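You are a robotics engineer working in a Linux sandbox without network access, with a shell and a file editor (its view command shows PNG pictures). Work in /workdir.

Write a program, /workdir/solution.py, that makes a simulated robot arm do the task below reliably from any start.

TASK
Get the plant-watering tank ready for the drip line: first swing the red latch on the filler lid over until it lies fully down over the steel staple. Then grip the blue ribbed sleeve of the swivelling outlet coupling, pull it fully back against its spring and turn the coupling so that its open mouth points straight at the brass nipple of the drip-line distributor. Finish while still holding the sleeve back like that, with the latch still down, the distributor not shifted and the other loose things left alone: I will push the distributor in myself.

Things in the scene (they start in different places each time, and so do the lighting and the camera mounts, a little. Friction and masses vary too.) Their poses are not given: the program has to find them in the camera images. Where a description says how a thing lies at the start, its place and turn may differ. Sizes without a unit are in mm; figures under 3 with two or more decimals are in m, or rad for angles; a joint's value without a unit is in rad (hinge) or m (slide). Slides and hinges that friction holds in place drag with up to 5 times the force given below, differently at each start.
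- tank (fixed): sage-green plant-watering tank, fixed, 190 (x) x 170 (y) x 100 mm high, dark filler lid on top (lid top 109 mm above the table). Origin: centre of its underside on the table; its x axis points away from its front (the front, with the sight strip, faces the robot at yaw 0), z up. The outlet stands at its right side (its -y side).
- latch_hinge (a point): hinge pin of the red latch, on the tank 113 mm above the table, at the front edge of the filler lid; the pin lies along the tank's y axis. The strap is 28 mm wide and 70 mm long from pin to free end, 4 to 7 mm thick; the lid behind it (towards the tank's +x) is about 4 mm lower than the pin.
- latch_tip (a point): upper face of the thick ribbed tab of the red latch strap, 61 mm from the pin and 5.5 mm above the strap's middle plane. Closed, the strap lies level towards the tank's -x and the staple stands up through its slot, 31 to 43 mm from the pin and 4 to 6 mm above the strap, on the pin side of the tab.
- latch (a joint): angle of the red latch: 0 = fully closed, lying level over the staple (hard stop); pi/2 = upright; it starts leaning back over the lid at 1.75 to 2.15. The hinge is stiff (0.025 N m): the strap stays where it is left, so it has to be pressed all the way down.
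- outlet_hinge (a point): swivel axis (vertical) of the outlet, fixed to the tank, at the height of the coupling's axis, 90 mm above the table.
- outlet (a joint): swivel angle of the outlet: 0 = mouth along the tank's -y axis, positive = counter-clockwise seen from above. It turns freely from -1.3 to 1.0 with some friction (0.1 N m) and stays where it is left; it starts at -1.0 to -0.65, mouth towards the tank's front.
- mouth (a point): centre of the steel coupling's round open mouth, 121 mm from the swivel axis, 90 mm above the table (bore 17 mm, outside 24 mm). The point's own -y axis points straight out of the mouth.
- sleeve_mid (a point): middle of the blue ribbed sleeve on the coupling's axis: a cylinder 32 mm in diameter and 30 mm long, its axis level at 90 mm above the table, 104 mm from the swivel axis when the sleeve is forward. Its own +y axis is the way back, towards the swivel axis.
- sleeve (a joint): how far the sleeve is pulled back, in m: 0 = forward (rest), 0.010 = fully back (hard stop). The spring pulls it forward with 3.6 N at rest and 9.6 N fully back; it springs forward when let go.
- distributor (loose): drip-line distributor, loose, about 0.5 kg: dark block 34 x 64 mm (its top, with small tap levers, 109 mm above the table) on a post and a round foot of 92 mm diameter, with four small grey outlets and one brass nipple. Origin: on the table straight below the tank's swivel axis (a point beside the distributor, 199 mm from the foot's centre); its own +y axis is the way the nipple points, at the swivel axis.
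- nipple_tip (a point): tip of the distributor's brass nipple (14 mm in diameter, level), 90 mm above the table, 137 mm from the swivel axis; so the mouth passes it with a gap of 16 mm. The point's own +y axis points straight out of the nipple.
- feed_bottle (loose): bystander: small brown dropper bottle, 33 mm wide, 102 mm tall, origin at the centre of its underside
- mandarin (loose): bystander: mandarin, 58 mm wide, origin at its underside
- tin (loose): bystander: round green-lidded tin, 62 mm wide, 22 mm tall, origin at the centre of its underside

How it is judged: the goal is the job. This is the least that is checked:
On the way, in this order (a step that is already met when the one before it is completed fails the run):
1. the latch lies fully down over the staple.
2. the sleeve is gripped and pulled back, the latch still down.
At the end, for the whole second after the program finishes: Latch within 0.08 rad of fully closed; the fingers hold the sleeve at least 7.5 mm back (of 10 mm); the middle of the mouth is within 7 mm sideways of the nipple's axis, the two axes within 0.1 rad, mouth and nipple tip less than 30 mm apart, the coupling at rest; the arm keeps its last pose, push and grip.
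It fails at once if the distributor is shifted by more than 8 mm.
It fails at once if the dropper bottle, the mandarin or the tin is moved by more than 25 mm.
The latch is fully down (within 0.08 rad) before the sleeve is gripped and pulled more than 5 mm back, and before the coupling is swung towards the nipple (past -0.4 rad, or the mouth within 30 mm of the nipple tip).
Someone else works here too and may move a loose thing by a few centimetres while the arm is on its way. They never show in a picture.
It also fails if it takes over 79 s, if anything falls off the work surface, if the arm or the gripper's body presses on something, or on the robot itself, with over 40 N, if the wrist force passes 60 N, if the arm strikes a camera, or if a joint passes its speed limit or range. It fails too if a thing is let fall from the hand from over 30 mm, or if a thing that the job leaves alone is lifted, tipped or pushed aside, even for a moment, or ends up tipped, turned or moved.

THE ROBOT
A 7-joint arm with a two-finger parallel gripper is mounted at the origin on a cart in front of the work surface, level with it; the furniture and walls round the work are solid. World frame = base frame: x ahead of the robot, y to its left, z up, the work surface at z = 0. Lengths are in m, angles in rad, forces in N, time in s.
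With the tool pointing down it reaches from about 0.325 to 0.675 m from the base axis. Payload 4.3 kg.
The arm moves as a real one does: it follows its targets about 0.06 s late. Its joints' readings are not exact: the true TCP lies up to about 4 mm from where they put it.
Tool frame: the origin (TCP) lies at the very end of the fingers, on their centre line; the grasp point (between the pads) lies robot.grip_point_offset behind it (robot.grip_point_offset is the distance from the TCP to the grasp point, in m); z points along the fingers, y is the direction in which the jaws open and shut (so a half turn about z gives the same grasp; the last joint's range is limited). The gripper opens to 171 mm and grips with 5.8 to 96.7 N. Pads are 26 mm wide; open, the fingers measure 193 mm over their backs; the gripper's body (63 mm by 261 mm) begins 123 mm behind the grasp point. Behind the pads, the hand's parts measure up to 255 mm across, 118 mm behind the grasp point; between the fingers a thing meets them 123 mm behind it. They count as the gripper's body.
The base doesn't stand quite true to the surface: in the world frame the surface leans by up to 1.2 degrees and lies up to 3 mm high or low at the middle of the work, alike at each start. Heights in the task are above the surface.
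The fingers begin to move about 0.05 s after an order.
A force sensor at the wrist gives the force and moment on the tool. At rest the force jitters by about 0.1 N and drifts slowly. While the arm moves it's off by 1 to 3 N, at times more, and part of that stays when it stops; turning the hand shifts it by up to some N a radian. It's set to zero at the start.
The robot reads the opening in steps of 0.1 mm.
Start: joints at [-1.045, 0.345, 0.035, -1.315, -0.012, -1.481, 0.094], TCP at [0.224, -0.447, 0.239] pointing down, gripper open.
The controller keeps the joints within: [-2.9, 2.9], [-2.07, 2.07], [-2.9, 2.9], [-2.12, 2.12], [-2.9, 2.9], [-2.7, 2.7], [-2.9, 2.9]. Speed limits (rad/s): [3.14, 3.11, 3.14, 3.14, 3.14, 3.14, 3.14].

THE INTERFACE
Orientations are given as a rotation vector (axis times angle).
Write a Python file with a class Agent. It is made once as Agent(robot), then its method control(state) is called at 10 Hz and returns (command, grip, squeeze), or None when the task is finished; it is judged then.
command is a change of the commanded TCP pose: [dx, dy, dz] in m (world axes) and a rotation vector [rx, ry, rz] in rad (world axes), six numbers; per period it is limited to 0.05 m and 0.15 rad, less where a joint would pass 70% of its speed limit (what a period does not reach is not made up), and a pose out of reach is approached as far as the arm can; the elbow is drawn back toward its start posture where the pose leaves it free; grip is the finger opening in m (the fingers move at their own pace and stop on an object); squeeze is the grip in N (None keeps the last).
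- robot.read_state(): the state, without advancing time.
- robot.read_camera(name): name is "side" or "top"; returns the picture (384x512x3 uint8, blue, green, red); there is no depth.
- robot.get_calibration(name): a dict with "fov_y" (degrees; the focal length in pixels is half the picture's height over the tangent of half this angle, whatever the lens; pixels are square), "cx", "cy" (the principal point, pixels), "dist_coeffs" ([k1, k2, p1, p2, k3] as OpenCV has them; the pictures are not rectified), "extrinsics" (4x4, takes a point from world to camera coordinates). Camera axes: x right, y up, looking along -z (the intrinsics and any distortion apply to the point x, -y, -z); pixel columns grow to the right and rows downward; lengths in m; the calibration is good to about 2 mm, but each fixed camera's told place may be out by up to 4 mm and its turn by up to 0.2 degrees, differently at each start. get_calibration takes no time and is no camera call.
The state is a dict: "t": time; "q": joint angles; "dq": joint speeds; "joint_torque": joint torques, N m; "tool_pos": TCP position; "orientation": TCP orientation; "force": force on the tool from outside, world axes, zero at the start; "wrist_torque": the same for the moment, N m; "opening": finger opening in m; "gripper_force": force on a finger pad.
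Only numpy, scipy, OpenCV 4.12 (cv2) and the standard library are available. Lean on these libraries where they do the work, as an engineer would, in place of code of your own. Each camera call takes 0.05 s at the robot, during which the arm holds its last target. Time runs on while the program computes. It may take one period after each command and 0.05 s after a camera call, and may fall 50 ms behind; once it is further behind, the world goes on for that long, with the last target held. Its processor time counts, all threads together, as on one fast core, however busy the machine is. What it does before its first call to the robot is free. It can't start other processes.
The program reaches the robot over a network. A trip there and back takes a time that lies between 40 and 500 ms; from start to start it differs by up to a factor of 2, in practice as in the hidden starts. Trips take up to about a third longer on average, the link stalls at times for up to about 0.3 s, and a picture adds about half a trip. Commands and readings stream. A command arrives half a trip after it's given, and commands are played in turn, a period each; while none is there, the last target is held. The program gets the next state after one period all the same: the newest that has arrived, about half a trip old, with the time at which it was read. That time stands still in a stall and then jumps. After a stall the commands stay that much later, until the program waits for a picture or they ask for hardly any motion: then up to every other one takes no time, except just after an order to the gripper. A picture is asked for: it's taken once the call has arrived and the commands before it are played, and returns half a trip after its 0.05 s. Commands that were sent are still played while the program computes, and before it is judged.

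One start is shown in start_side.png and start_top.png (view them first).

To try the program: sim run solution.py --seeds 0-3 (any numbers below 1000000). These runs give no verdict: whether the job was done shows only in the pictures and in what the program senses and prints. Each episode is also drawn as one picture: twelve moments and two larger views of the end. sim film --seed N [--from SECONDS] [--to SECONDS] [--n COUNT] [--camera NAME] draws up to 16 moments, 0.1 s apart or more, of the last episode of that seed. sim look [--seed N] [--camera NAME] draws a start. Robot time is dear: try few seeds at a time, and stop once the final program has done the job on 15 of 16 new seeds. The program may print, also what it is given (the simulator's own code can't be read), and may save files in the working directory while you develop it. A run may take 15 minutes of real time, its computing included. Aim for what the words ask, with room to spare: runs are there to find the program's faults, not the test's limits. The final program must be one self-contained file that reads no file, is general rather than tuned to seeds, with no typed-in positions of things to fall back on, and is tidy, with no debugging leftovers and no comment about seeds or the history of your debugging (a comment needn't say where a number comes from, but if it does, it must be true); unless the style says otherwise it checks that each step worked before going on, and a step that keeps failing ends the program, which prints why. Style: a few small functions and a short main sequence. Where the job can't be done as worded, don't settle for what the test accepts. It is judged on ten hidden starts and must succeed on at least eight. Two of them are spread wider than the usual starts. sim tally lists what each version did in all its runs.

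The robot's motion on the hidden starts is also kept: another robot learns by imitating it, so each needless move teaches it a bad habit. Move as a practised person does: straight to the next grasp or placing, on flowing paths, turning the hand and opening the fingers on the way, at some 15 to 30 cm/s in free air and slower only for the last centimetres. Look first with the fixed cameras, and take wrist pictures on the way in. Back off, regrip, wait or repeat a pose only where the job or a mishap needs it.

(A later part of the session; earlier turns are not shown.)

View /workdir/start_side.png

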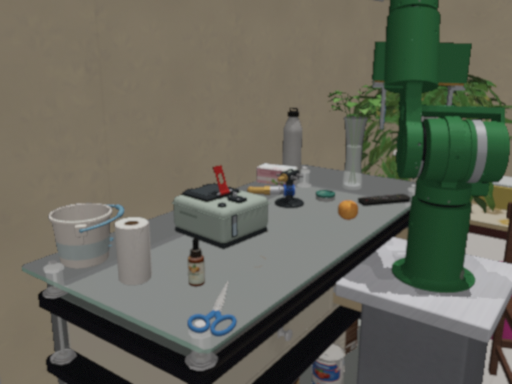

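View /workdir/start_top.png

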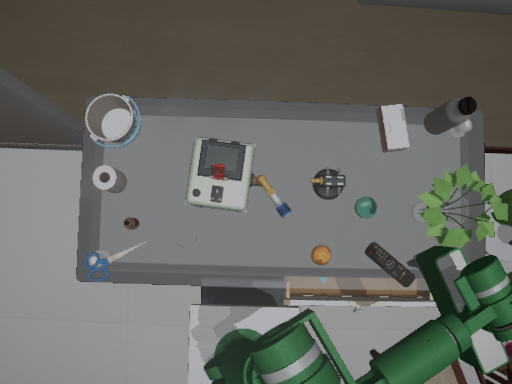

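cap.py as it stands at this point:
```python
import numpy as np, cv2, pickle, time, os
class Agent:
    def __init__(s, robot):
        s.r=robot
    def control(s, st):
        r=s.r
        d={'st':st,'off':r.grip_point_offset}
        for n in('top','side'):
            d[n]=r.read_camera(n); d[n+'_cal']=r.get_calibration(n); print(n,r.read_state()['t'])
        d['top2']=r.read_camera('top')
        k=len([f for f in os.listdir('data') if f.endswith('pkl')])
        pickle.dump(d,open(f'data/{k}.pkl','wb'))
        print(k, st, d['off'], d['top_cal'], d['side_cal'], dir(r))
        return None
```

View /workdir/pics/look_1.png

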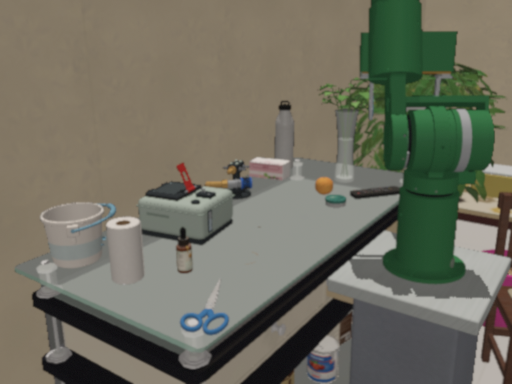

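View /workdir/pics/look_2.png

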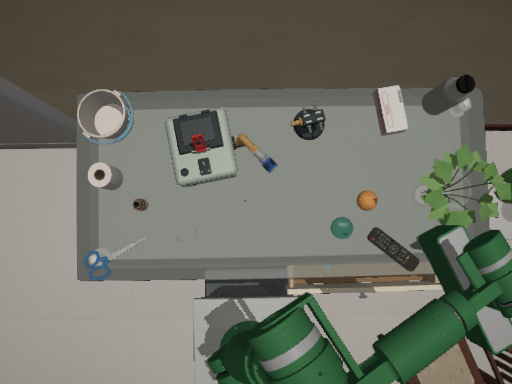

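```bash
cd /workdir; sed -i 's/^        print(k, st.*/        print(k)/' cap.py; for s in 1 2 3 4 5 6 7 8 9 10 11; do sim run cap.py --seeds $s | tr '\n' ' '| cut -c1-20,130-; echo; done
cat > crop.py <<'E'
import pickle,cv2,numpy as np
D=[pickle.load(open(f'data/{k}.pkl','rb')) for k in range(12)]
def up(i,s): return cv2.resize(i,None,fx=s,fy=s,interpolation=cv2.INTER_CUBIC)
cv2.imwrite('pics/a.png',np.vstack([np.hstack([up(d['top'][80:280,130:400],2) for d in D[i:i+3]]) for i in range(0,12,3)]))
cv2.imwrite('pics/b.png',np.vstack([np.hstack([up(d['side'][130:280,120:390],2) for d in D[i:i+3]]) for i in range(0,12,3)]))
cv2.imwrite('pics/c.png',np.vstack([up(D[0]['top'][125:230,175:365],8),up(D[0]['side'][150:255,155:345],8)]))
print(np.std(D[0]['top'].astype(float)-D[0]['top2'])/1.41)
E
python3 crop.py
```

View /workdir/pics/a.png

View /workdir/pics/b.png

View /workdir/pics/c.png

```text
seed 1: ran (1.87 s) 0.0}   printed:     top 0.1417     side 0.3167     1 1 run 

seed 2: ran (1.82 s) 0.0}   printed:     top 0.2167     side 0.3667     2 1 run 

seed 3: ran (1.69 s) 0.0}   printed:     top 0.1083     side 0.2333     3 1 run 

seed 4: ran (1.84 s) 0.0}   printed:     top 0.1333     side 0.3083     4 1 run 

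seed 5: ran (1.98 s) 0.0}   printed:     top 0.1167     side 0.4833     5 1 run 

seed 6: ran (1.8 s) 0.0}   printed:     top 0.1333     side 0.3     6 1 run 

seed 7: ran (1.72 s) 0.0}   printed:     top 0.1167     side 0.25     7 1 run 

seed 8: ran (1.76 s) 0.0}   printed:     top 0.1333     side 0.2833     8 1 run 

seed 9: ran (1.82 s) 0.0}   printed:     top 0.1333     side 0.3     9 1 run 

seed 10: ran (1.82 s: 0.0}   printed:     top 0.1417     side 0.3     10 1 run 

seed 11: ran (1.84 s: 0.0}   printed:     top 0.125     side 0.3083     11 1 run 

0.44409658369147237
```

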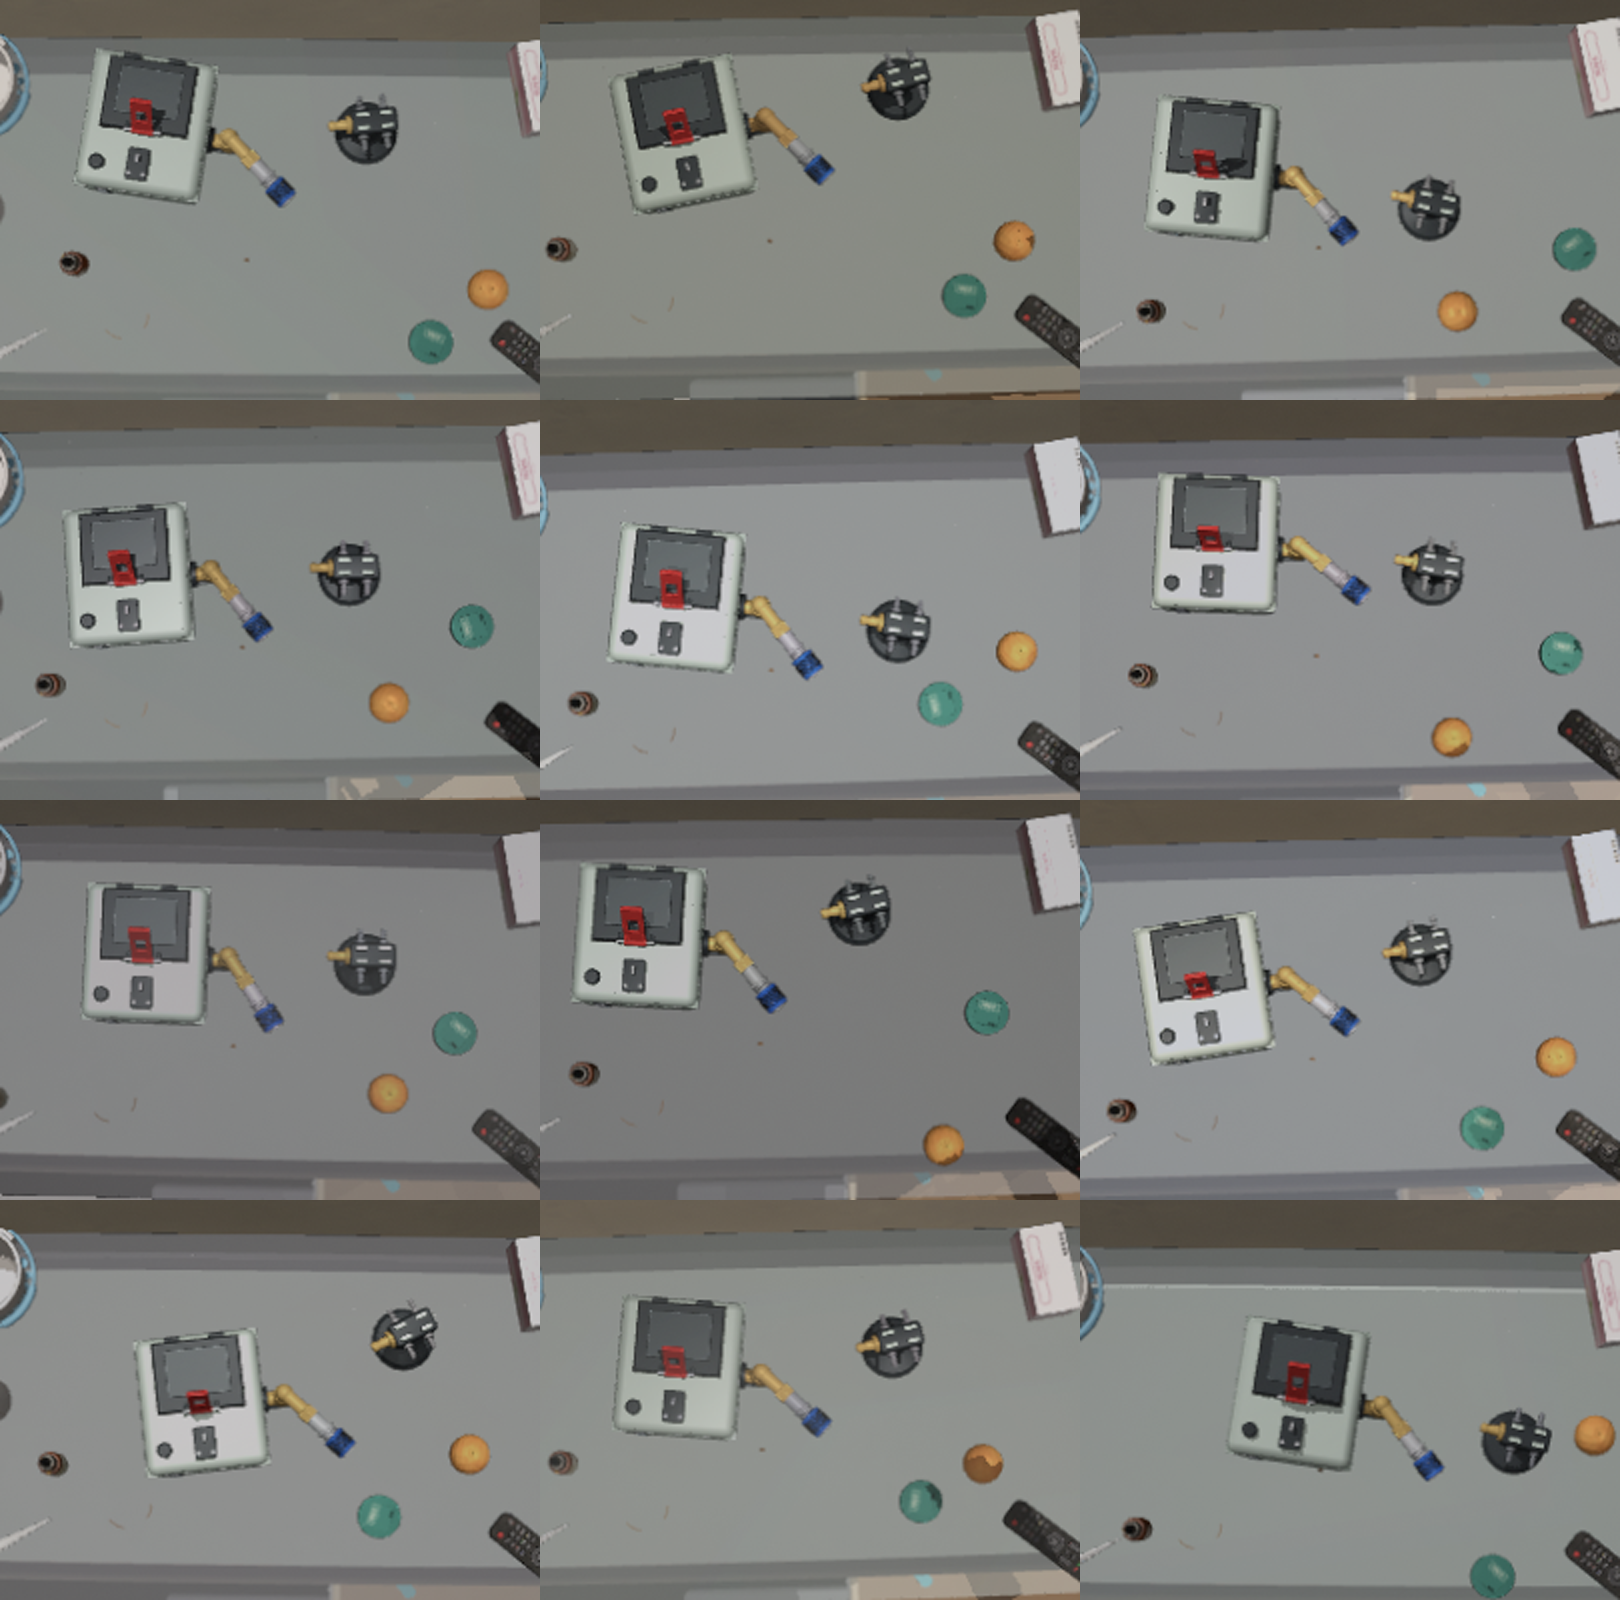

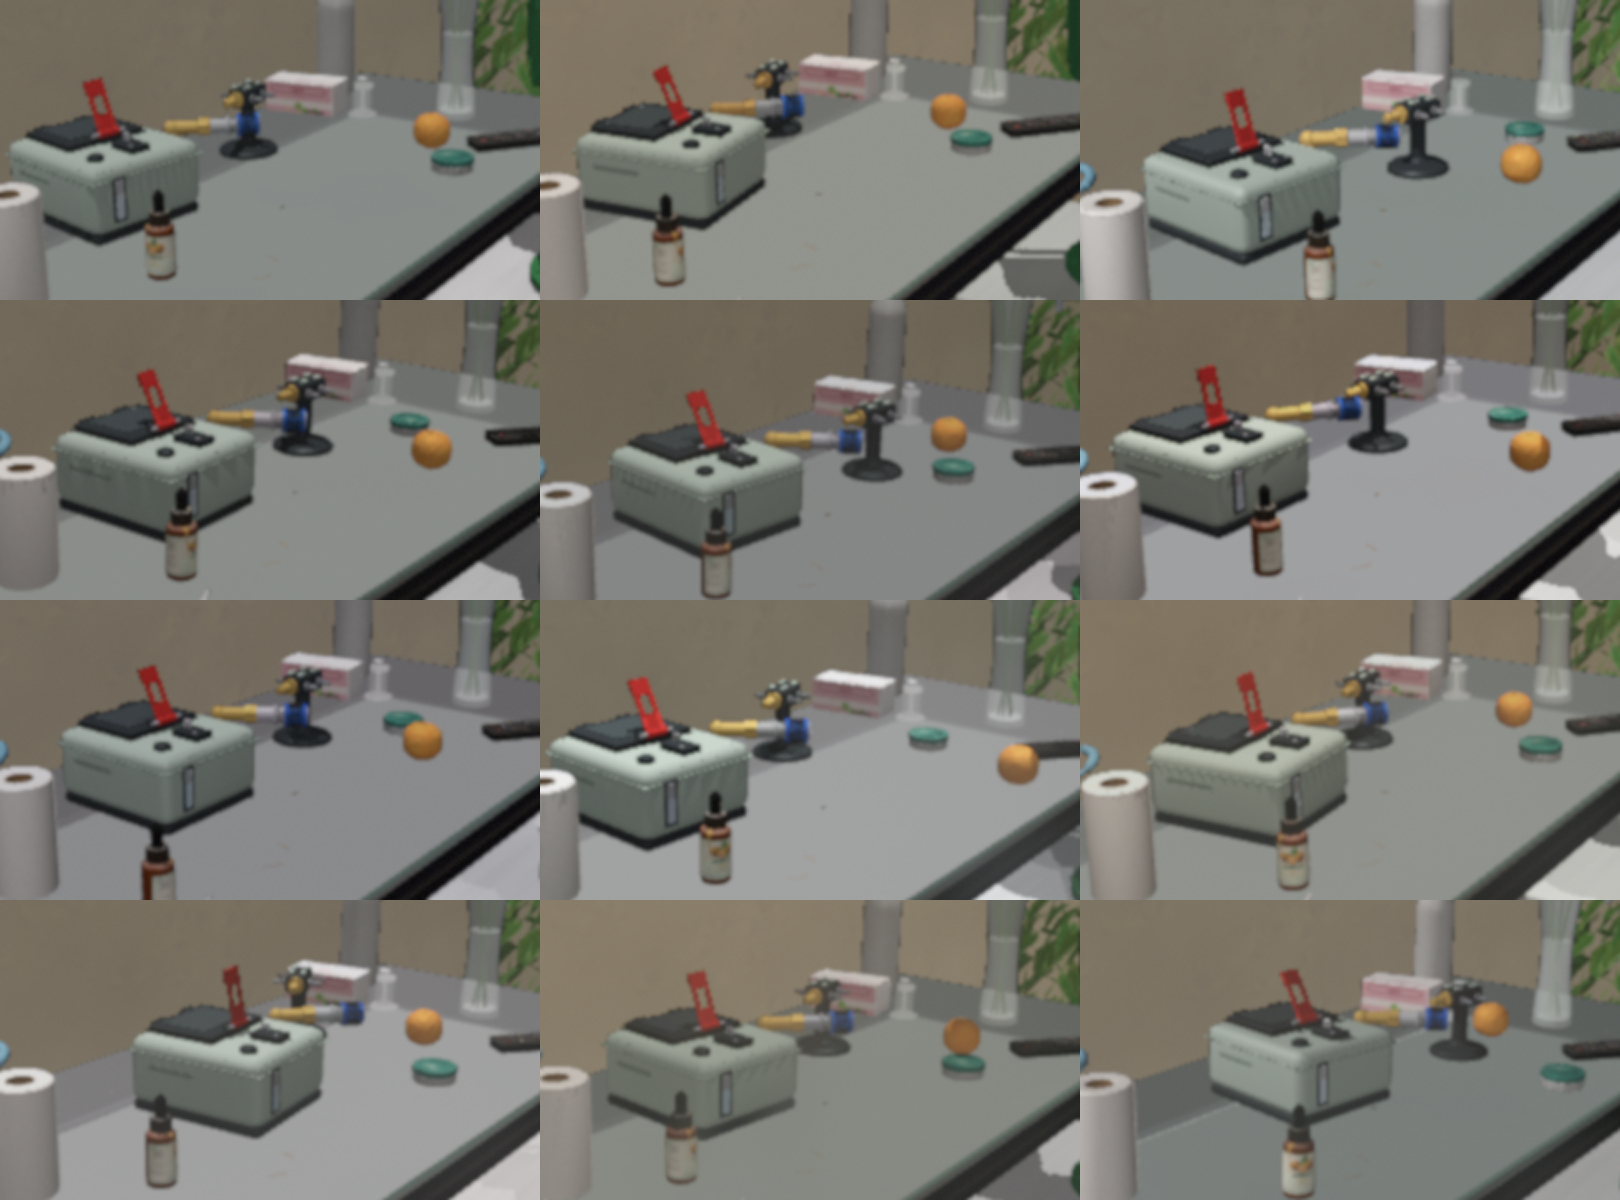

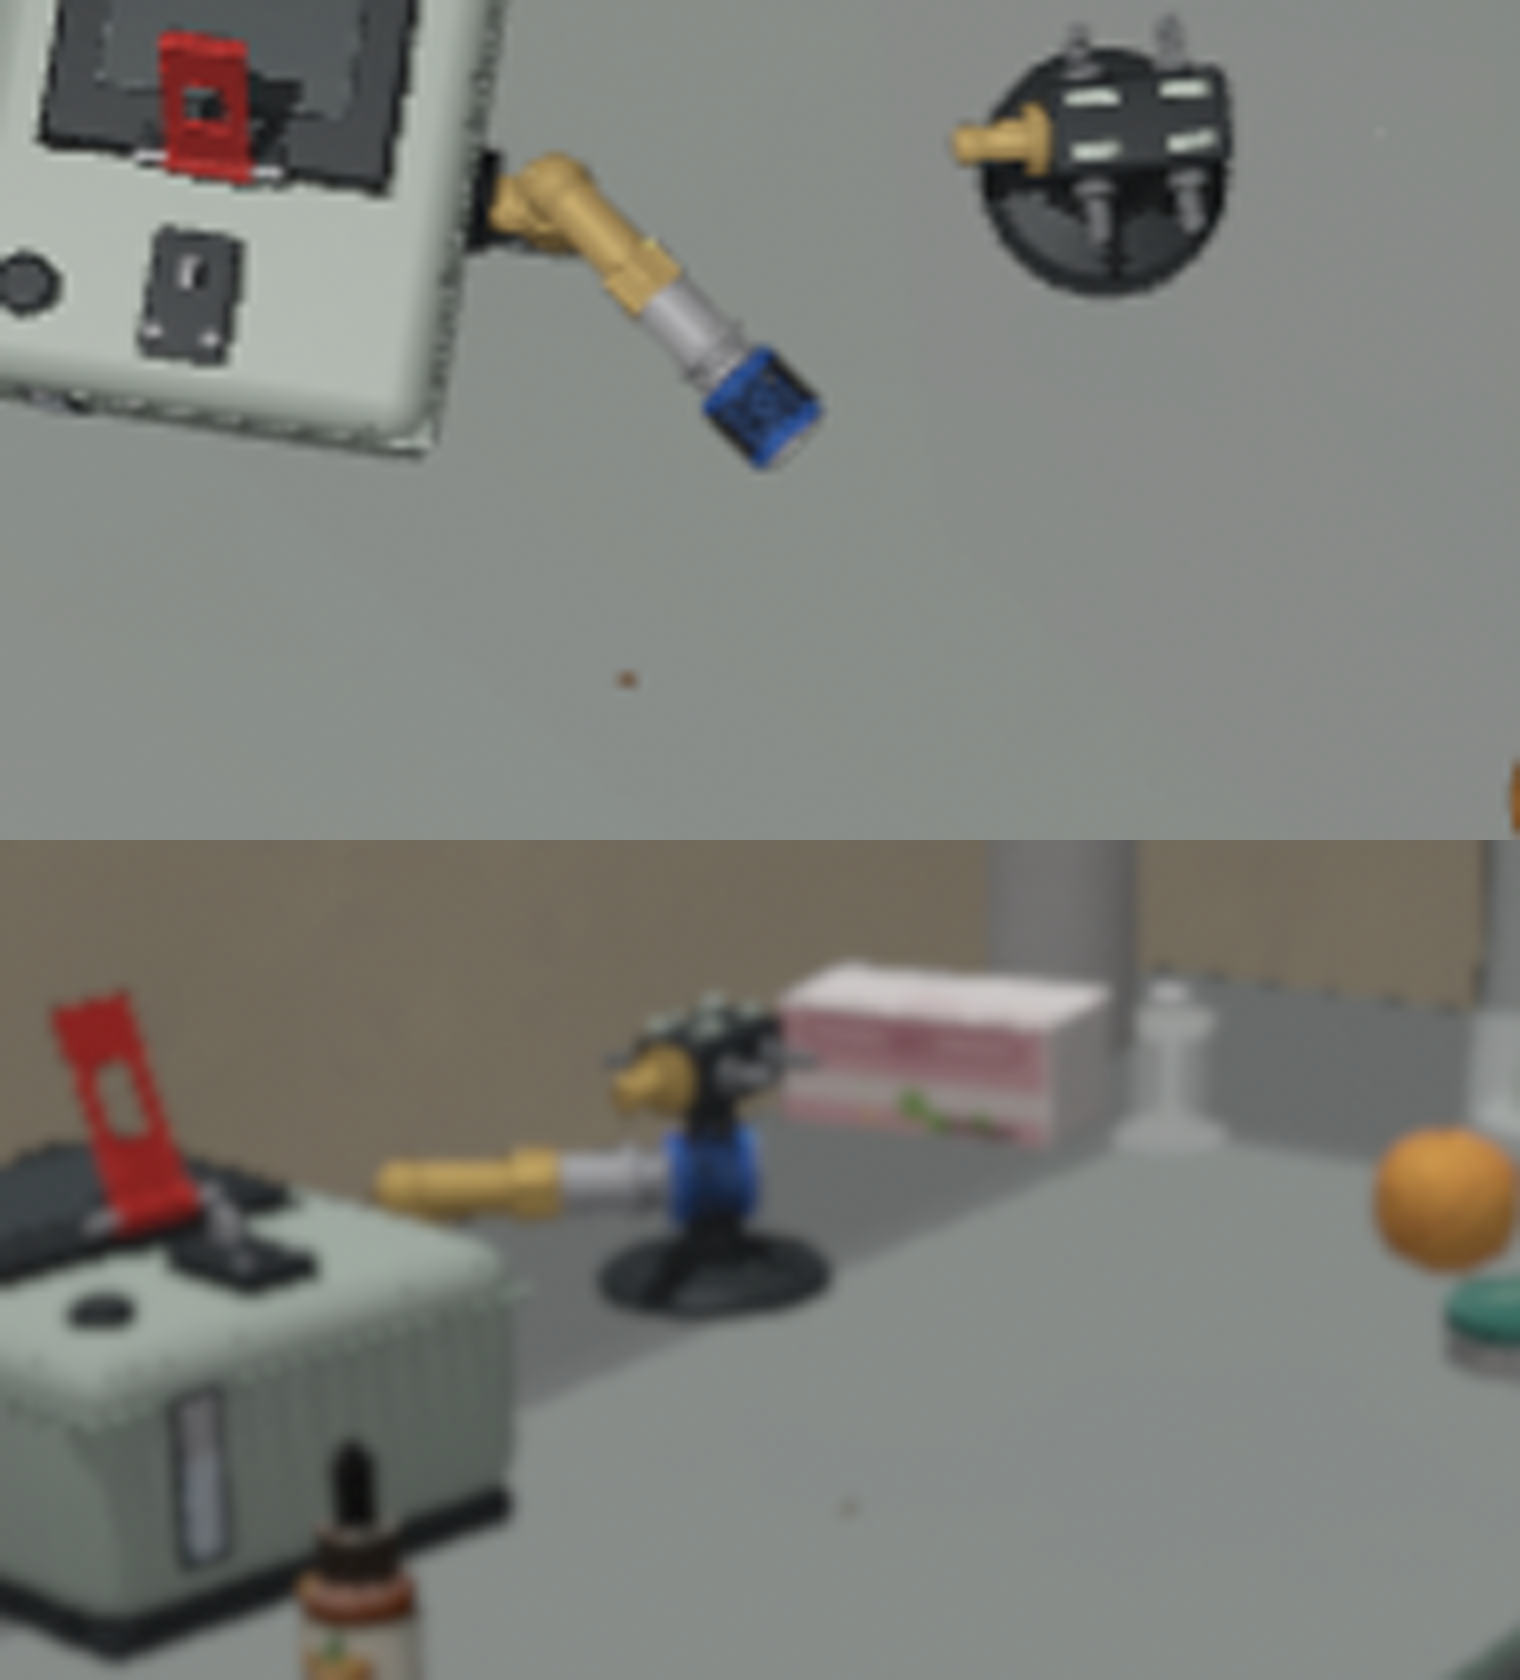

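```bash
cd /workdir; cat > v0.py <<'E'
import pickle,cv2,numpy as np
D=[pickle.load(open(f'data/{k}.pkl','rb')) for k in range(12)]
def project(cal,P):
    E=cal['extrinsics']; c=P@E[:3,:3].T+E[:3,3]
    x=c[...,0]/-c[...,2]; y=c[...,1]/c[...,2]
    f=192/np.tan(np.radians(cal['fov_y'])/2); g=1+cal['dist_coeffs'][0]*(x*x+y*y)
    return np.stack([cal['cx']+f*x*g,cal['cy']+f*y*g],-1)
def ortho(img,cal,o,yaw,z,xr,yr,res=.001):
    X,Y=np.meshgrid(np.arange(*xr,res),np.arange(*yr,res))
    c,s=np.cos(yaw),np.sin(yaw)
    P=np.stack([o[0]+c*X-s*Y,o[1]+s*X+c*Y,0*X+z],-1)
    return cv2.remap(img,project(cal,P).astype('f4'),None,cv2.INTER_CUBIC)
if __name__=='__main__':
  T=[];C=[];N=[]
  for d in D:
    cal=d['top_cal']; E=cal['extrinsics']; print(np.round(-E[:3,:3].T@E[:3,3],3),cal['dist_coeffs'][:2],end=' ')
    im=ortho(d['top'],cal,(0,0),0,.107,(.25,.8),(-.4,.4)); org=np.array([.25,-.4])
    h=cv2.cvtColor(im,cv2.COLOR_BGR2HSV)
    red=((h[...,0]<5)|(h[...,0]>172))&(h[...,1]>110)&(h[...,2]>60)
    def blobs(m):
        n,l,s,c=cv2.connectedComponentsWithStats(m.astype('u1')); return [np.argwhere(l==i)[:,::-1]*.001+org for i in 1+np.argsort(-s[1:,4]) if s[i,4]>100]
    r=blobs(red)[0].mean(0)
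    dk=blobs(cv2.morphologyEx(((h[...,2]<115)|red).astype('u1'),cv2.MORPH_OPEN,np.ones((15,15))))
    dk=sorted(dk,key=lambda b:np.linalg.norm(b.mean(0)-r))
    lid,pl=dk[0].mean(0),dk[1].mean(0); yaw=np.arctan2(*(lid-pl)[::-1])
    print(pl.round(3),round(yaw,3),len(dk[0]),len(dk[1]))
    if len(dk[0])<13000 and len(dk[1])<2000:T.append(ortho(d['top'],cal,pl,yaw,.107,(-.06,.18),(-.15,.1),.00025))
    im=ortho(d['top'],cal,(0,0),0,.09,(.25,.8),(-.4,.4));h=cv2.cvtColor(im,cv2.COLOR_BGR2HSV)
    bl=min(blobs((abs(h[...,0]-112.)<10)&(h[...,1]>90)),key=lambda b:np.linalg.norm(b.mean(0)-pl-[0,-.2])).mean(0)
    br=blobs((abs(h[...,0]-20.)<6)&(h[...,1]>70)&(h[...,2]>110)); b=min(br,key=lambda b:np.linalg.norm(b.mean(0)-pl)).mean(0)
    a=np.arctan2(*(bl-b)[::-1]); pv=bl-.104*np.array([np.cos(a),np.sin(a)])
    C.append(ortho(d['top'],cal,pv,a,.09,(-.05,.15),(-.05,.05),.00025))
    n=min(br,key=lambda b:abs(np.linalg.norm(b.mean(0)-pv)-.153)).mean(0); a=np.arctan2(*(n-pv)[::-1])
    N.append(ortho(d['top'],cal,pv,a,.09,(.1,.29999),(-.075,.075),.00025))
  def grid(L,x0,y0):
    i=np.mean(L,0).astype('u1')
    for x in range(0,i.shape[1],40):
      for y in range(0,i.shape[0],40): cv2.circle(i,(x,y),1,(0,255,255),-1)
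    for x in range(0,i.shape[1],80): cv2.putText(i,str(x0+x//4),(x,12),0,.4,(0,255,255))
    for y in range(80,i.shape[0],80): cv2.putText(i,str(y0+y//4),(0,y),0,.4,(0,255,255))
    return i
  cv2.imwrite('pics/a.png',np.hstack([grid(T,-60,-150),np.vstack([grid(C,-50,-50),grid(N,100,-75)])]))
E
python3 v0.py
```

View /workdir/pics/a.png

```text
[0.359 0.01  1.43 ] [-0.1197596  0.       ] [0.559 0.209] -1.61 654 255
[ 3.610e-01 -1.000e-03  1.427e+00] [-0.1197596  0.       ] [0.508 0.116] 0.165 12504 557
[ 0.346 -0.008  1.454] [-0.1197596  0.       ] [0.487 0.152] -0.072 12562 666
[ 0.361 -0.008  1.449] [-0.1197596  0.       ] [0.463 0.21 ] -0.453 11894 225
[ 0.363 -0.003  1.425] [-0.1197596  0.       ] [0.484 0.35 ] -1.24 11508 1704
[ 0.337 -0.002  1.454] [-0.1197596  0.       ] [0.726 0.004] 2.525 240 105052
[ 0.345 -0.021  1.454] [-0.1197596  0.       ] [0.497 0.124] 0.032 12121 600
[0.363 0.009 1.424] [-0.1197596  0.       ] [0.522 0.167] -0.021 12510 627
[0.336 0.005 1.444] [-0.1197596  0.       ] [0.611 0.132] 2.683 6847 429
[ 0.333 -0.008  1.45 ] [-0.1197596  0.       ] [0.405 0.271] -1.018 6632 778
[ 0.349 -0.005  1.457] [-0.1197596  0.       ] [0.482 0.126] -0.101 12302 270
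[ 0.339 -0.004  1.424] [-0.1197596  0.       ] [0.463 0.039] -0.115 12659 818
```

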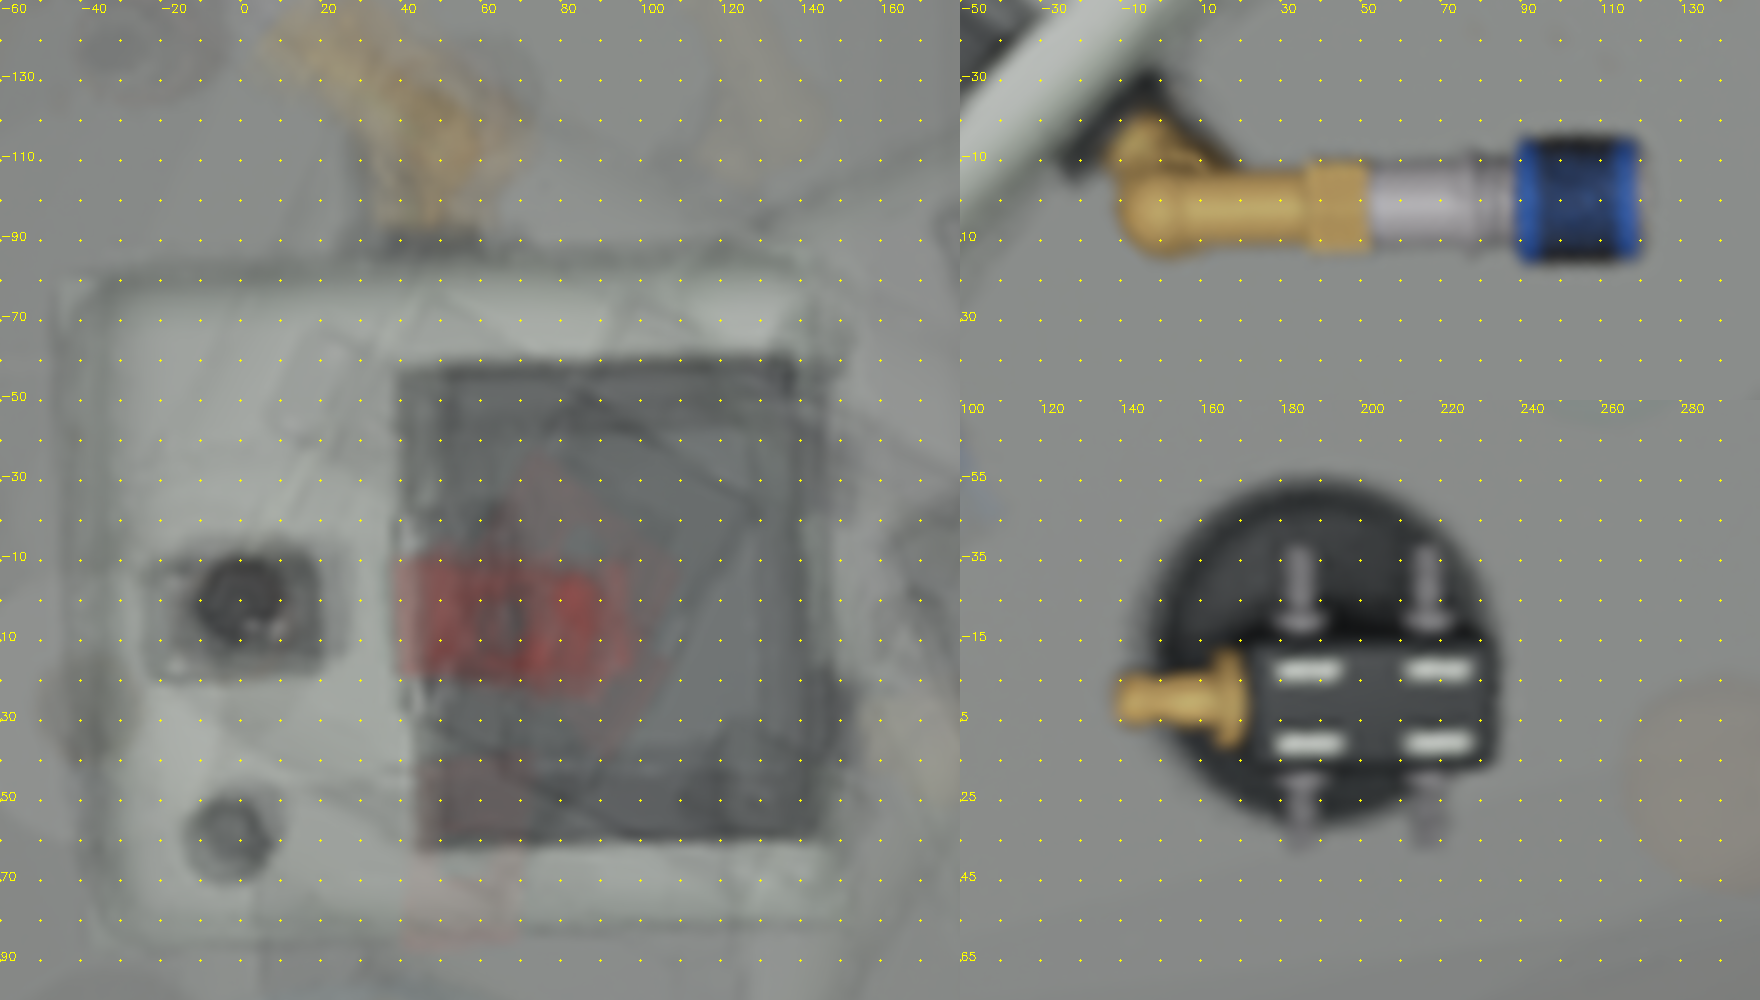

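```bash
cd /workdir; cat > v1.py <<'E'
from v0 import *
from scipy.optimize import minimize
from scipy.ndimage import map_coordinates
import time,itertools
def rect(x0,x1,y0,y1,z,g):
    n=[int((x1-x0)/4)+1,int((y1-y0)/4)+1]
    xs,ys=np.linspace(x0+2,x1-2,n[0]),np.linspace(y0+2,y1-2,n[1])
    return np.array([(x,y,z) for x in xs for y in(y0-g,y1+g)]+[(x,y,z) for y in ys for x in (x0-g,x1+g)])/1000
def place(p,P):
    c,s=np.cos(p[2]),np.sin(p[2]); return P@np.array([[c,s,0],[-s,c,0],[0,0,1]])+[p[0],p[1],0]
def samp(im,cal,P): return map_coordinates(im,project(cal,P).T[::-1],order=1,mode='nearest')
TANK=[(0,100,-60,60,107),(-63,-19,-16,16,106),(-55,-35,48,68,104)]
T=[];S=[];PO=[]
for d in D:
    cal=d['top_cal']; g=d['top'].mean(2)
    im=ortho(d['top'],cal,(0,0),0,.14,(.25,.8),(-.4,.4)).astype(float); org=np.array([.25,-.4])
    red=cv2.blur((im[...,2]-2*im[...,1]+im[...,0]),(25,25)); r=np.array(cv2.minMaxLoc(red)[3])*.001+org
    def mk(gap):
        I,O=[np.vstack([rect(*q,s*gap) for q in TANK]) for s in(-1,1)]
        return lambda p:np.mean(samp(g,cal,place(p,I))-samp(g,cal,place(p,O)))
    f=mk(5); p=min([(r[0]-k*np.cos(a),r[1]-k*np.sin(a),a) for a in np.arange(-1,1,.05) for k in np.arange(0,.03,.005)],key=f)
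    for gap in(4,2):
        o=minimize(mk(gap),p,method='Nelder-Mead',options=dict(initial_simplex=p+np.vstack([[0,0,0],np.diag([.003,.003,.03])]),xatol=1e-4,fatol=.01)); p=o.x
    print(p.round(4),o.fun,o.nfev); PO.append(p)
    T.append(ortho(d['top'],cal,p,p[2],.107,(-.1,.12),(-.15,.1),.00025));S.append(ortho(d['top'],cal,p,p[2],.09,(-.1,.12),(-.15,.1),.00025))
np.save('data/po.npy',PO)
def grid(L,x0,y0):
    i=np.mean(L,0).astype('u1')
    for x in range(0,i.shape[1],40):
      for y in range(0,i.shape[0],40): cv2.circle(i,(x,y),1,(0,255,255),-1)
    for x in range(0,i.shape[1],80): cv2.putText(i,str(x0+x//4),(x,12),0,.4,(0,255,255))
    for y in range(80,i.shape[0],80): cv2.putText(i,str(y0+y//4),(0,y),0,.4,(0,255,255))
    return i
cv2.imwrite('pics/a.png',np.hstack([grid(T,-100,-150),grid(S,-100,-150)]))
E
python3 v1.py
```

View /workdir/pics/a.png

```text
[ 0.5969  0.1468 -0.1397] -66.66771659339142 65
[0.5563 0.1223 0.1897] -63.84655449649139 68
[ 0.5286  0.1514 -0.1087] -65.17046276068079 71
[0.5127 0.1569 0.0628] -70.65357747574528 65
[ 0.5094  0.1334 -0.1187] -79.02100519032045 63
[ 0.5693  0.1435 -0.0469] -74.40198843517099 68
[ 0.5378  0.127  -0.0063] -54.44081281371942 57
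[ 0.5614  0.169  -0.0666] -68.68391528443938 66
[0.5106 0.1498 0.1337] -73.30530660789836 75
[0.4818 0.0695 0.1285] -67.00094432459846 69
[ 0.5285  0.1211 -0.0919] -60.28035190016298 65
[ 0.5085  0.0358 -0.1318] -59.573881524687444 61
```

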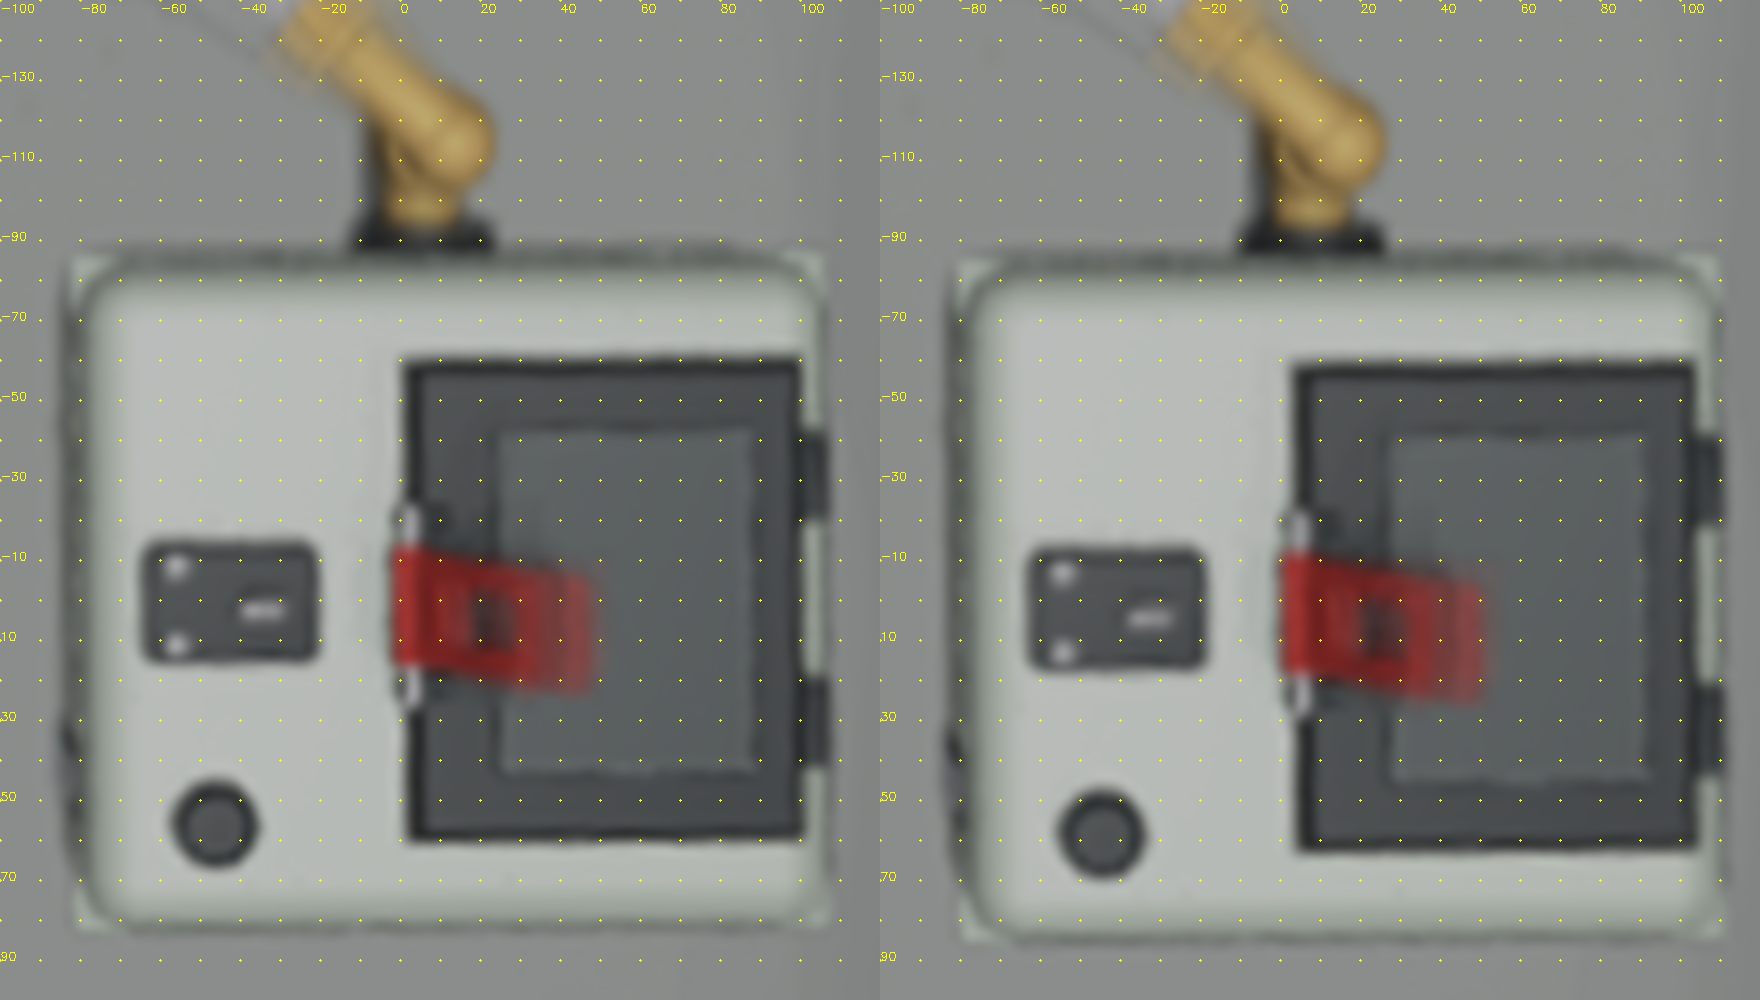

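```bash
cd /workdir; cat > see.py <<'E'
"""Close the tank's latch, then hold the outlet's sleeve back and aim its mouth at the nipple.

Parts are found by fitting their outlines to the fixed cameras' pictures. Contacts are made
under wrist-force control, and the final aim is measured in the top picture.
"""
import cv2
import numpy as np
from scipy.ndimage import map_coordinates
from scipy.optimize import minimize
from scipy.spatial.transform import Rotation

# Shapes of the parts, in m. The tank's frame has its origin on the table below the latch pin.
PIN_HEIGHT = 0.113
STRAP_LENGTH = 0.070
AXIS_HEIGHT = 0.090
SWIVEL = np.array([0.014, -0.113, AXIS_HEIGHT])
SLEEVE_RADIUS = 0.104
NIPPLE_RADIUS = 0.137

# Weights of blue, green and red that make each kind of part stand out.
DARK = np.array([-1, -1, -1]) / 3
RED = np.array([0.5, -1.5, 1.0])
BLUE = np.array([1.0, 0.0, -1.0])
BRASS = -BLUE
MIN_CONTRAST = 12.0


class Failure(Exception):
    """A step did not work; the message says why."""


# ---------------------------------------------------------------- seeing

def place(frame, points):
    """World positions of points given in a level frame (x, y, yaw)."""
    c, s = np.cos(frame[2]), np.sin(frame[2])
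    return np.asarray(points) @ [[c, s, 0], [-s, c, 0], [0, 0, 1]] + [frame[0], frame[1], 0]


def box(x0, x1, half_width, z, gap):
    """Points a gap inside, and a gap outside, the edge of a level rectangle."""
    xs = np.linspace(x0 + 0.002, x1 - 0.002, int((x1 - x0) / 0.003))
    ys = np.linspace(0.002 - half_width, half_width - 0.002, int(2 * half_width / 0.003))
    return np.array([[(x, y, z) for x in xs for y in (-half_width - g, half_width + g)]
                     + [(x, y, z) for y in ys for x in (x0 - g, x1 + g)] for g in (-gap, gap)])


def disc(x, y, radius, z, gap):
    """Points a gap inside, and a gap outside, the edge of a level circle."""
    angles = np.arange(0, 2 * np.pi, 0.003 / radius)
    return np.array([[(x + r * np.cos(a), y + r * np.sin(a), z) for a in angles]
                     for r in (radius - gap, radius + gap)])


class View:
    """One calibrated picture."""

    def __init__(self, robot, name):
        self.image = robot.read_camera(name).astype(np.float32)
        self.calibration = robot.get_calibration(name)
        self.channels = {}

    def project(self, points):
        cal = self.calibration
        focal = len(self.image) / 2 / np.tan(np.radians(cal["fov_y"]) / 2)
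        matrix = np.array([[focal, 0, cal["cx"]], [0, focal, cal["cy"]], [0, 0, 1]])
        pose = np.diag([1.0, -1, -1]) @ np.asarray(cal["extrinsics"])[:3]
        return cv2.projectPoints(points.reshape(-1, 3), cv2.Rodrigues(pose[:, :3])[0],
                                 pose[:, 3], matrix, np.asarray(cal["dist_coeffs"]))[0][:, 0]

    def sample(self, colour, points, shift=(0, 0)):
        """How strongly a colour shows at world points, with the picture shifted by some pixels."""
        key = tuple(colour)
        if key not in self.channels:
            self.channels[key] = cv2.transform(self.image, colour[None])
        pixels = (self.project(points) + shift).T[::-1]
        values = map_coordinates(self.channels[key], pixels, order=1, mode="nearest")
        return values.reshape(points.shape[:-1])

    def contrast(self, colour, outline, shift=(0, 0)):
        inside, outside = self.sample(colour, outline, shift)
        return float(np.mean(inside - outside))


def fit(name, contrast, guesses, steps):
    """The parameters that give an outline the most contrast, refined from the best guess."""
    start = np.array(max(guesses, key=contrast), float)
    simplex = np.vstack([start, start + np.diag(steps)])
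    result = minimize(lambda p: -contrast(p), start, method="Nelder-Mead",
                      options={"initial_simplex": simplex, "xatol": 0.05, "fatol": 0.02})
    if -result.fun < MIN_CONTRAST:
        raise Failure(f"cannot see the {name}")
    return result.x


def find_tank(top):
    """The tank's frame: a red patch with the dark lid, staple plate and cap around it."""
    def outline(gap):
        return np.hstack([box(-0.001, 0.099, 0.060, 0.107, gap),
                          box(-0.066, -0.0215, 0.015, 0.106, gap),
                          disc(-0.0475, 0.056, 0.011, 0.104, gap)])

    x, y = np.mgrid[0.25:0.80:0.005, -0.40:0.45:0.005]
    reach = np.dstack([x, y, np.full_like(x, PIN_HEIGHT + STRAP_LENGTH / 2)])
    red = cv2.GaussianBlur(top.sample(RED, reach), None, 2)
    peaks = (red == cv2.dilate(red, np.ones((13, 13)))) & (red > 0.3 * red.max())
    patches = reach[peaks][np.argsort(-red[peaks])[:4]]
    guesses = [(px - back * np.cos(yaw), py - back * np.sin(yaw), yaw) for px, py, _ in patches
               for yaw in np.arange(-0.9, 0.91, 0.1) for back in (0.002, 0.011, 0.020)]
    if not guesses:
        raise Failure("cannot see the latch")
    for edge in outline(0.006), outline(0.002):
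        guesses = [fit("tank", lambda p: top.contrast(DARK, place(p, edge)), guesses,
                       [0.003, 0.003, 0.03])]
    return guesses[0]


STRAP = box(-STRAP_LENGTH, 0.003, 0.014, 0.002, 0.003)


def strap_outline(tank, angle):
    c, s = np.cos(angle), np.sin(angle)
    return place(tank, STRAP @ [[c, 0, -s], [0, 1, 0], [s, 0, c]] + [0, 0, PIN_HEIGHT])


def find_open_latch(top, side, tank):
    """The latch's angle, and the pixel shift that makes the side view agree with the top one."""
    def contrast(p):
        outline = strap_outline(tank, p[0])
        return top.contrast(RED, outline) + side.contrast(RED, outline, p[1:])

    guesses = [(a, u, v) for a in (1.8, 2.05) for u in (-4, 0, 4) for v in (-4, 0, 4)]
    angle, *shift = fit("latch", contrast, guesses, [0.1, 1.5, 1.5])
    return angle, shift


def latch_angle(side, tank, shift):
    return fit("latch", lambda p: side.contrast(RED, strap_outline(tank, p[0]), shift),
               np.arange(0, 2.3, 0.1)[:, None], [0.04])[0]


def coupling_bearing(top, swivel, expected, spread, with_sleeve):
    """The way the mouth points, from the brass pipe and, unless the hand hides it, the sleeve."""
    pipe = box(0.018, 0.052, 0.0105, AXIS_HEIGHT, 0.002)
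    sleeve = box(0.089, 0.119, 0.016, AXIS_HEIGHT, 0.002)

    def contrast(p):
        frame = (*swivel[:2], p[0])
        return (top.contrast(BRASS, place(frame, pipe))
                + with_sleeve * top.contrast(BLUE + DARK, place(frame, sleeve)))

    return fit("coupling", contrast, expected + np.arange(-spread, spread, 0.03)[:, None], [0.02])[0]


def find_nipple(top, swivel, tank):
    """The frame of the nipple's tip, its x axis pointing back into the distributor."""
    guesses = [(swivel[0] + r * np.cos(a), swivel[1] + r * np.sin(a), a)
               for a in tank[2] - np.pi / 2 + np.arange(-0.6, 1.05, 0.04)
               for r in NIPPLE_RADIUS + np.array([-0.015, 0, 0.015])]
    for gap in 0.005, 0.002:
        nipple = box(0, 0.032, 0.007, AXIS_HEIGHT, gap)
        foot = disc(0.062, 0, 0.046, 0.004, gap)
        guesses = [fit("distributor", lambda p: np.sqrt(
            max(top.contrast(BRASS, place(p, nipple)), 0) * max(top.contrast(DARK, place(p, foot)), 0)),
            guesses, [0.003, 0.003, 0.05])]
    return guesses[0]


def bearing(origin, point):
    return np.arctan2(point[1] - origin[1], point[0] - origin[0])
E
cat > tv.py <<'E'
import see,pickle,time
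from see import *
class R:
    def __init__(s,d): s.d=d
    def read_camera(s,n): return s.d[n]
    def get_calibration(s,n): return s.d[n+'_cal']
m=see.minimize; sc=[]
def mm(*a,**k):
    r=m(*a,**k); sc.append(round(-r.fun)); return r
see.minimize=mm
np.set_printoptions(precision=3,suppress=True,linewidth=200)
A=[];B=[]
for k in range(12):
    r=R(pickle.load(open(f'data/{k}.pkl','rb'))); t0=time.process_time(); sc.clear()
    top,side=View(r,'top'),View(r,'side'); tank=find_tank(top); a,sh=find_open_latch(top,side,tank); t1=time.process_time()
    sw=place(tank,SWIVEL); b=coupling_bearing(top,sw,tank[2]-np.pi/2-.8,.6,True); b2=coupling_bearing(top,sw,b,.2,False)
    n=find_nipple(top,sw,tank); t2=time.process_time()
    sl=box(-.015,.015,.016,.09,.002); q=fit('',lambda p:top.contrast(BLUE+DARK,place((*p,b),sl)),[place((*sw[:2],b),[.104,0,0])[:2]],[.002,.002])
    for p,d in((q,.104),(n[:2],.137)):
        an=bearing(sw,p)-tank[2]; A.append([np.cos(an),np.sin(an)]);B.append(np.linalg.norm(p-sw[:2])-d)
    print(k,tank,np.array([a,latch_angle(side,tank,sh),*sh]),np.array([b-tank[2]+np.pi/2,b2-b,bearing(sw,n)-tank[2]+np.pi/2,n[2]-bearing(sw,n)]),np.array(B[-2:])*1e3,sc,round(t1-t0,2),round(t2-t1,2))
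print(np.linalg.lstsq(A,np.array(B)*1e3)[0])
E
python3 tv.py
```

```text
0 [ 0.599  0.147 -0.144] [2.    2.    1.238 3.557] [-0.661  0.02   0.247  0.014] [0.224 2.164] [93, 72, 138, 131, 43, 73, 50, 90, 66] 0.05 0.04
1 [0.558 0.123 0.184] [ 2.004  2.005  2.22  -0.2  ] [-0.975  0.025  0.074  0.004] [0.184 2.135] [94, 70, 128, 128, 40, 72, 50, 91, 55] 0.04 0.04
2 [ 0.53   0.152 -0.115] [ 1.877  1.88  -0.421  2.44 ] [-0.767  0.01  -0.125  0.018] [0.821 1.531] [101, 72, 113, 131, 44, 81, 55, 92, 65] 0.04 0.04
3 [0.514 0.157 0.057] [ 2.069  2.07  -0.169 -0.542] [-0.948  0.022 -0.059 -0.003] [0.301 2.107] [92, 79, 135, 124, 40, 72, 49, 87, 62] 0.04 0.04
4 [ 0.511  0.133 -0.124] [ 2.119  2.123 -0.662  1.704] [-0.801  0.01  -0.055  0.007] [-0.031  1.012] [104, 89, 149, 145, 47, 80, 56, 98, 66] 0.04 0.04
5 [ 0.571  0.144 -0.054] [1.802 1.8   0.504 0.258] [-0.635  0.022 -0.116  0.002] [-0.374  1.056] [99, 82, 124, 134, 47, 76, 54, 91, 64] 0.03 0.04
6 [ 0.539  0.127 -0.014] [2.03  2.03  0.42  0.242] [-0.946  0.025  0.02   0.036] [0.703 2.279] [75, 62, 112, 102, 35, 62, 41, 71, 61] 0.04 0.04
7 [ 0.563  0.169 -0.072] [2.094 2.095 0.046 0.177] [-0.82   0.03   0.307  0.01 ] [-0.184  2.298] [97, 75, 164, 124, 41, 67, 47, 86, 85] 0.03 0.04
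8 [0.512 0.15  0.128] [ 1.822  1.825  1.878 -1.094] [-0.824  0.022  0.051  0.004] [0.838 2.142] [95, 83, 115, 138, 48, 76, 52, 96, 48] 0.03 0.04
9 [0.483 0.07  0.122] [1.793 1.795 0.904 3.961] [-0.836  0.025  0.349  0.014] [1.079 2.295] [90, 77, 81, 127, 42, 74, 51, 94, 31] 0.04 0.04
10 [ 0.53   0.121 -0.097] [ 1.946  1.95  -0.09   1.85 ] [-0.657  0.007  0.307  0.01 ] [1.012 1.854] [87, 67, 101, 111, 39, 73, 49, 76, 47] 0.04 0.04
11 [ 0.51   0.036 -0.137] [ 2.162  2.16  -4.243 -0.892] [-0.774  0.012 -0.08   0.005] [0.738 1.432] [94, 65, 95, 130, 40, 73, 48, 95, 36] 0.05 0.04
[ 1.113 -1.789]
```

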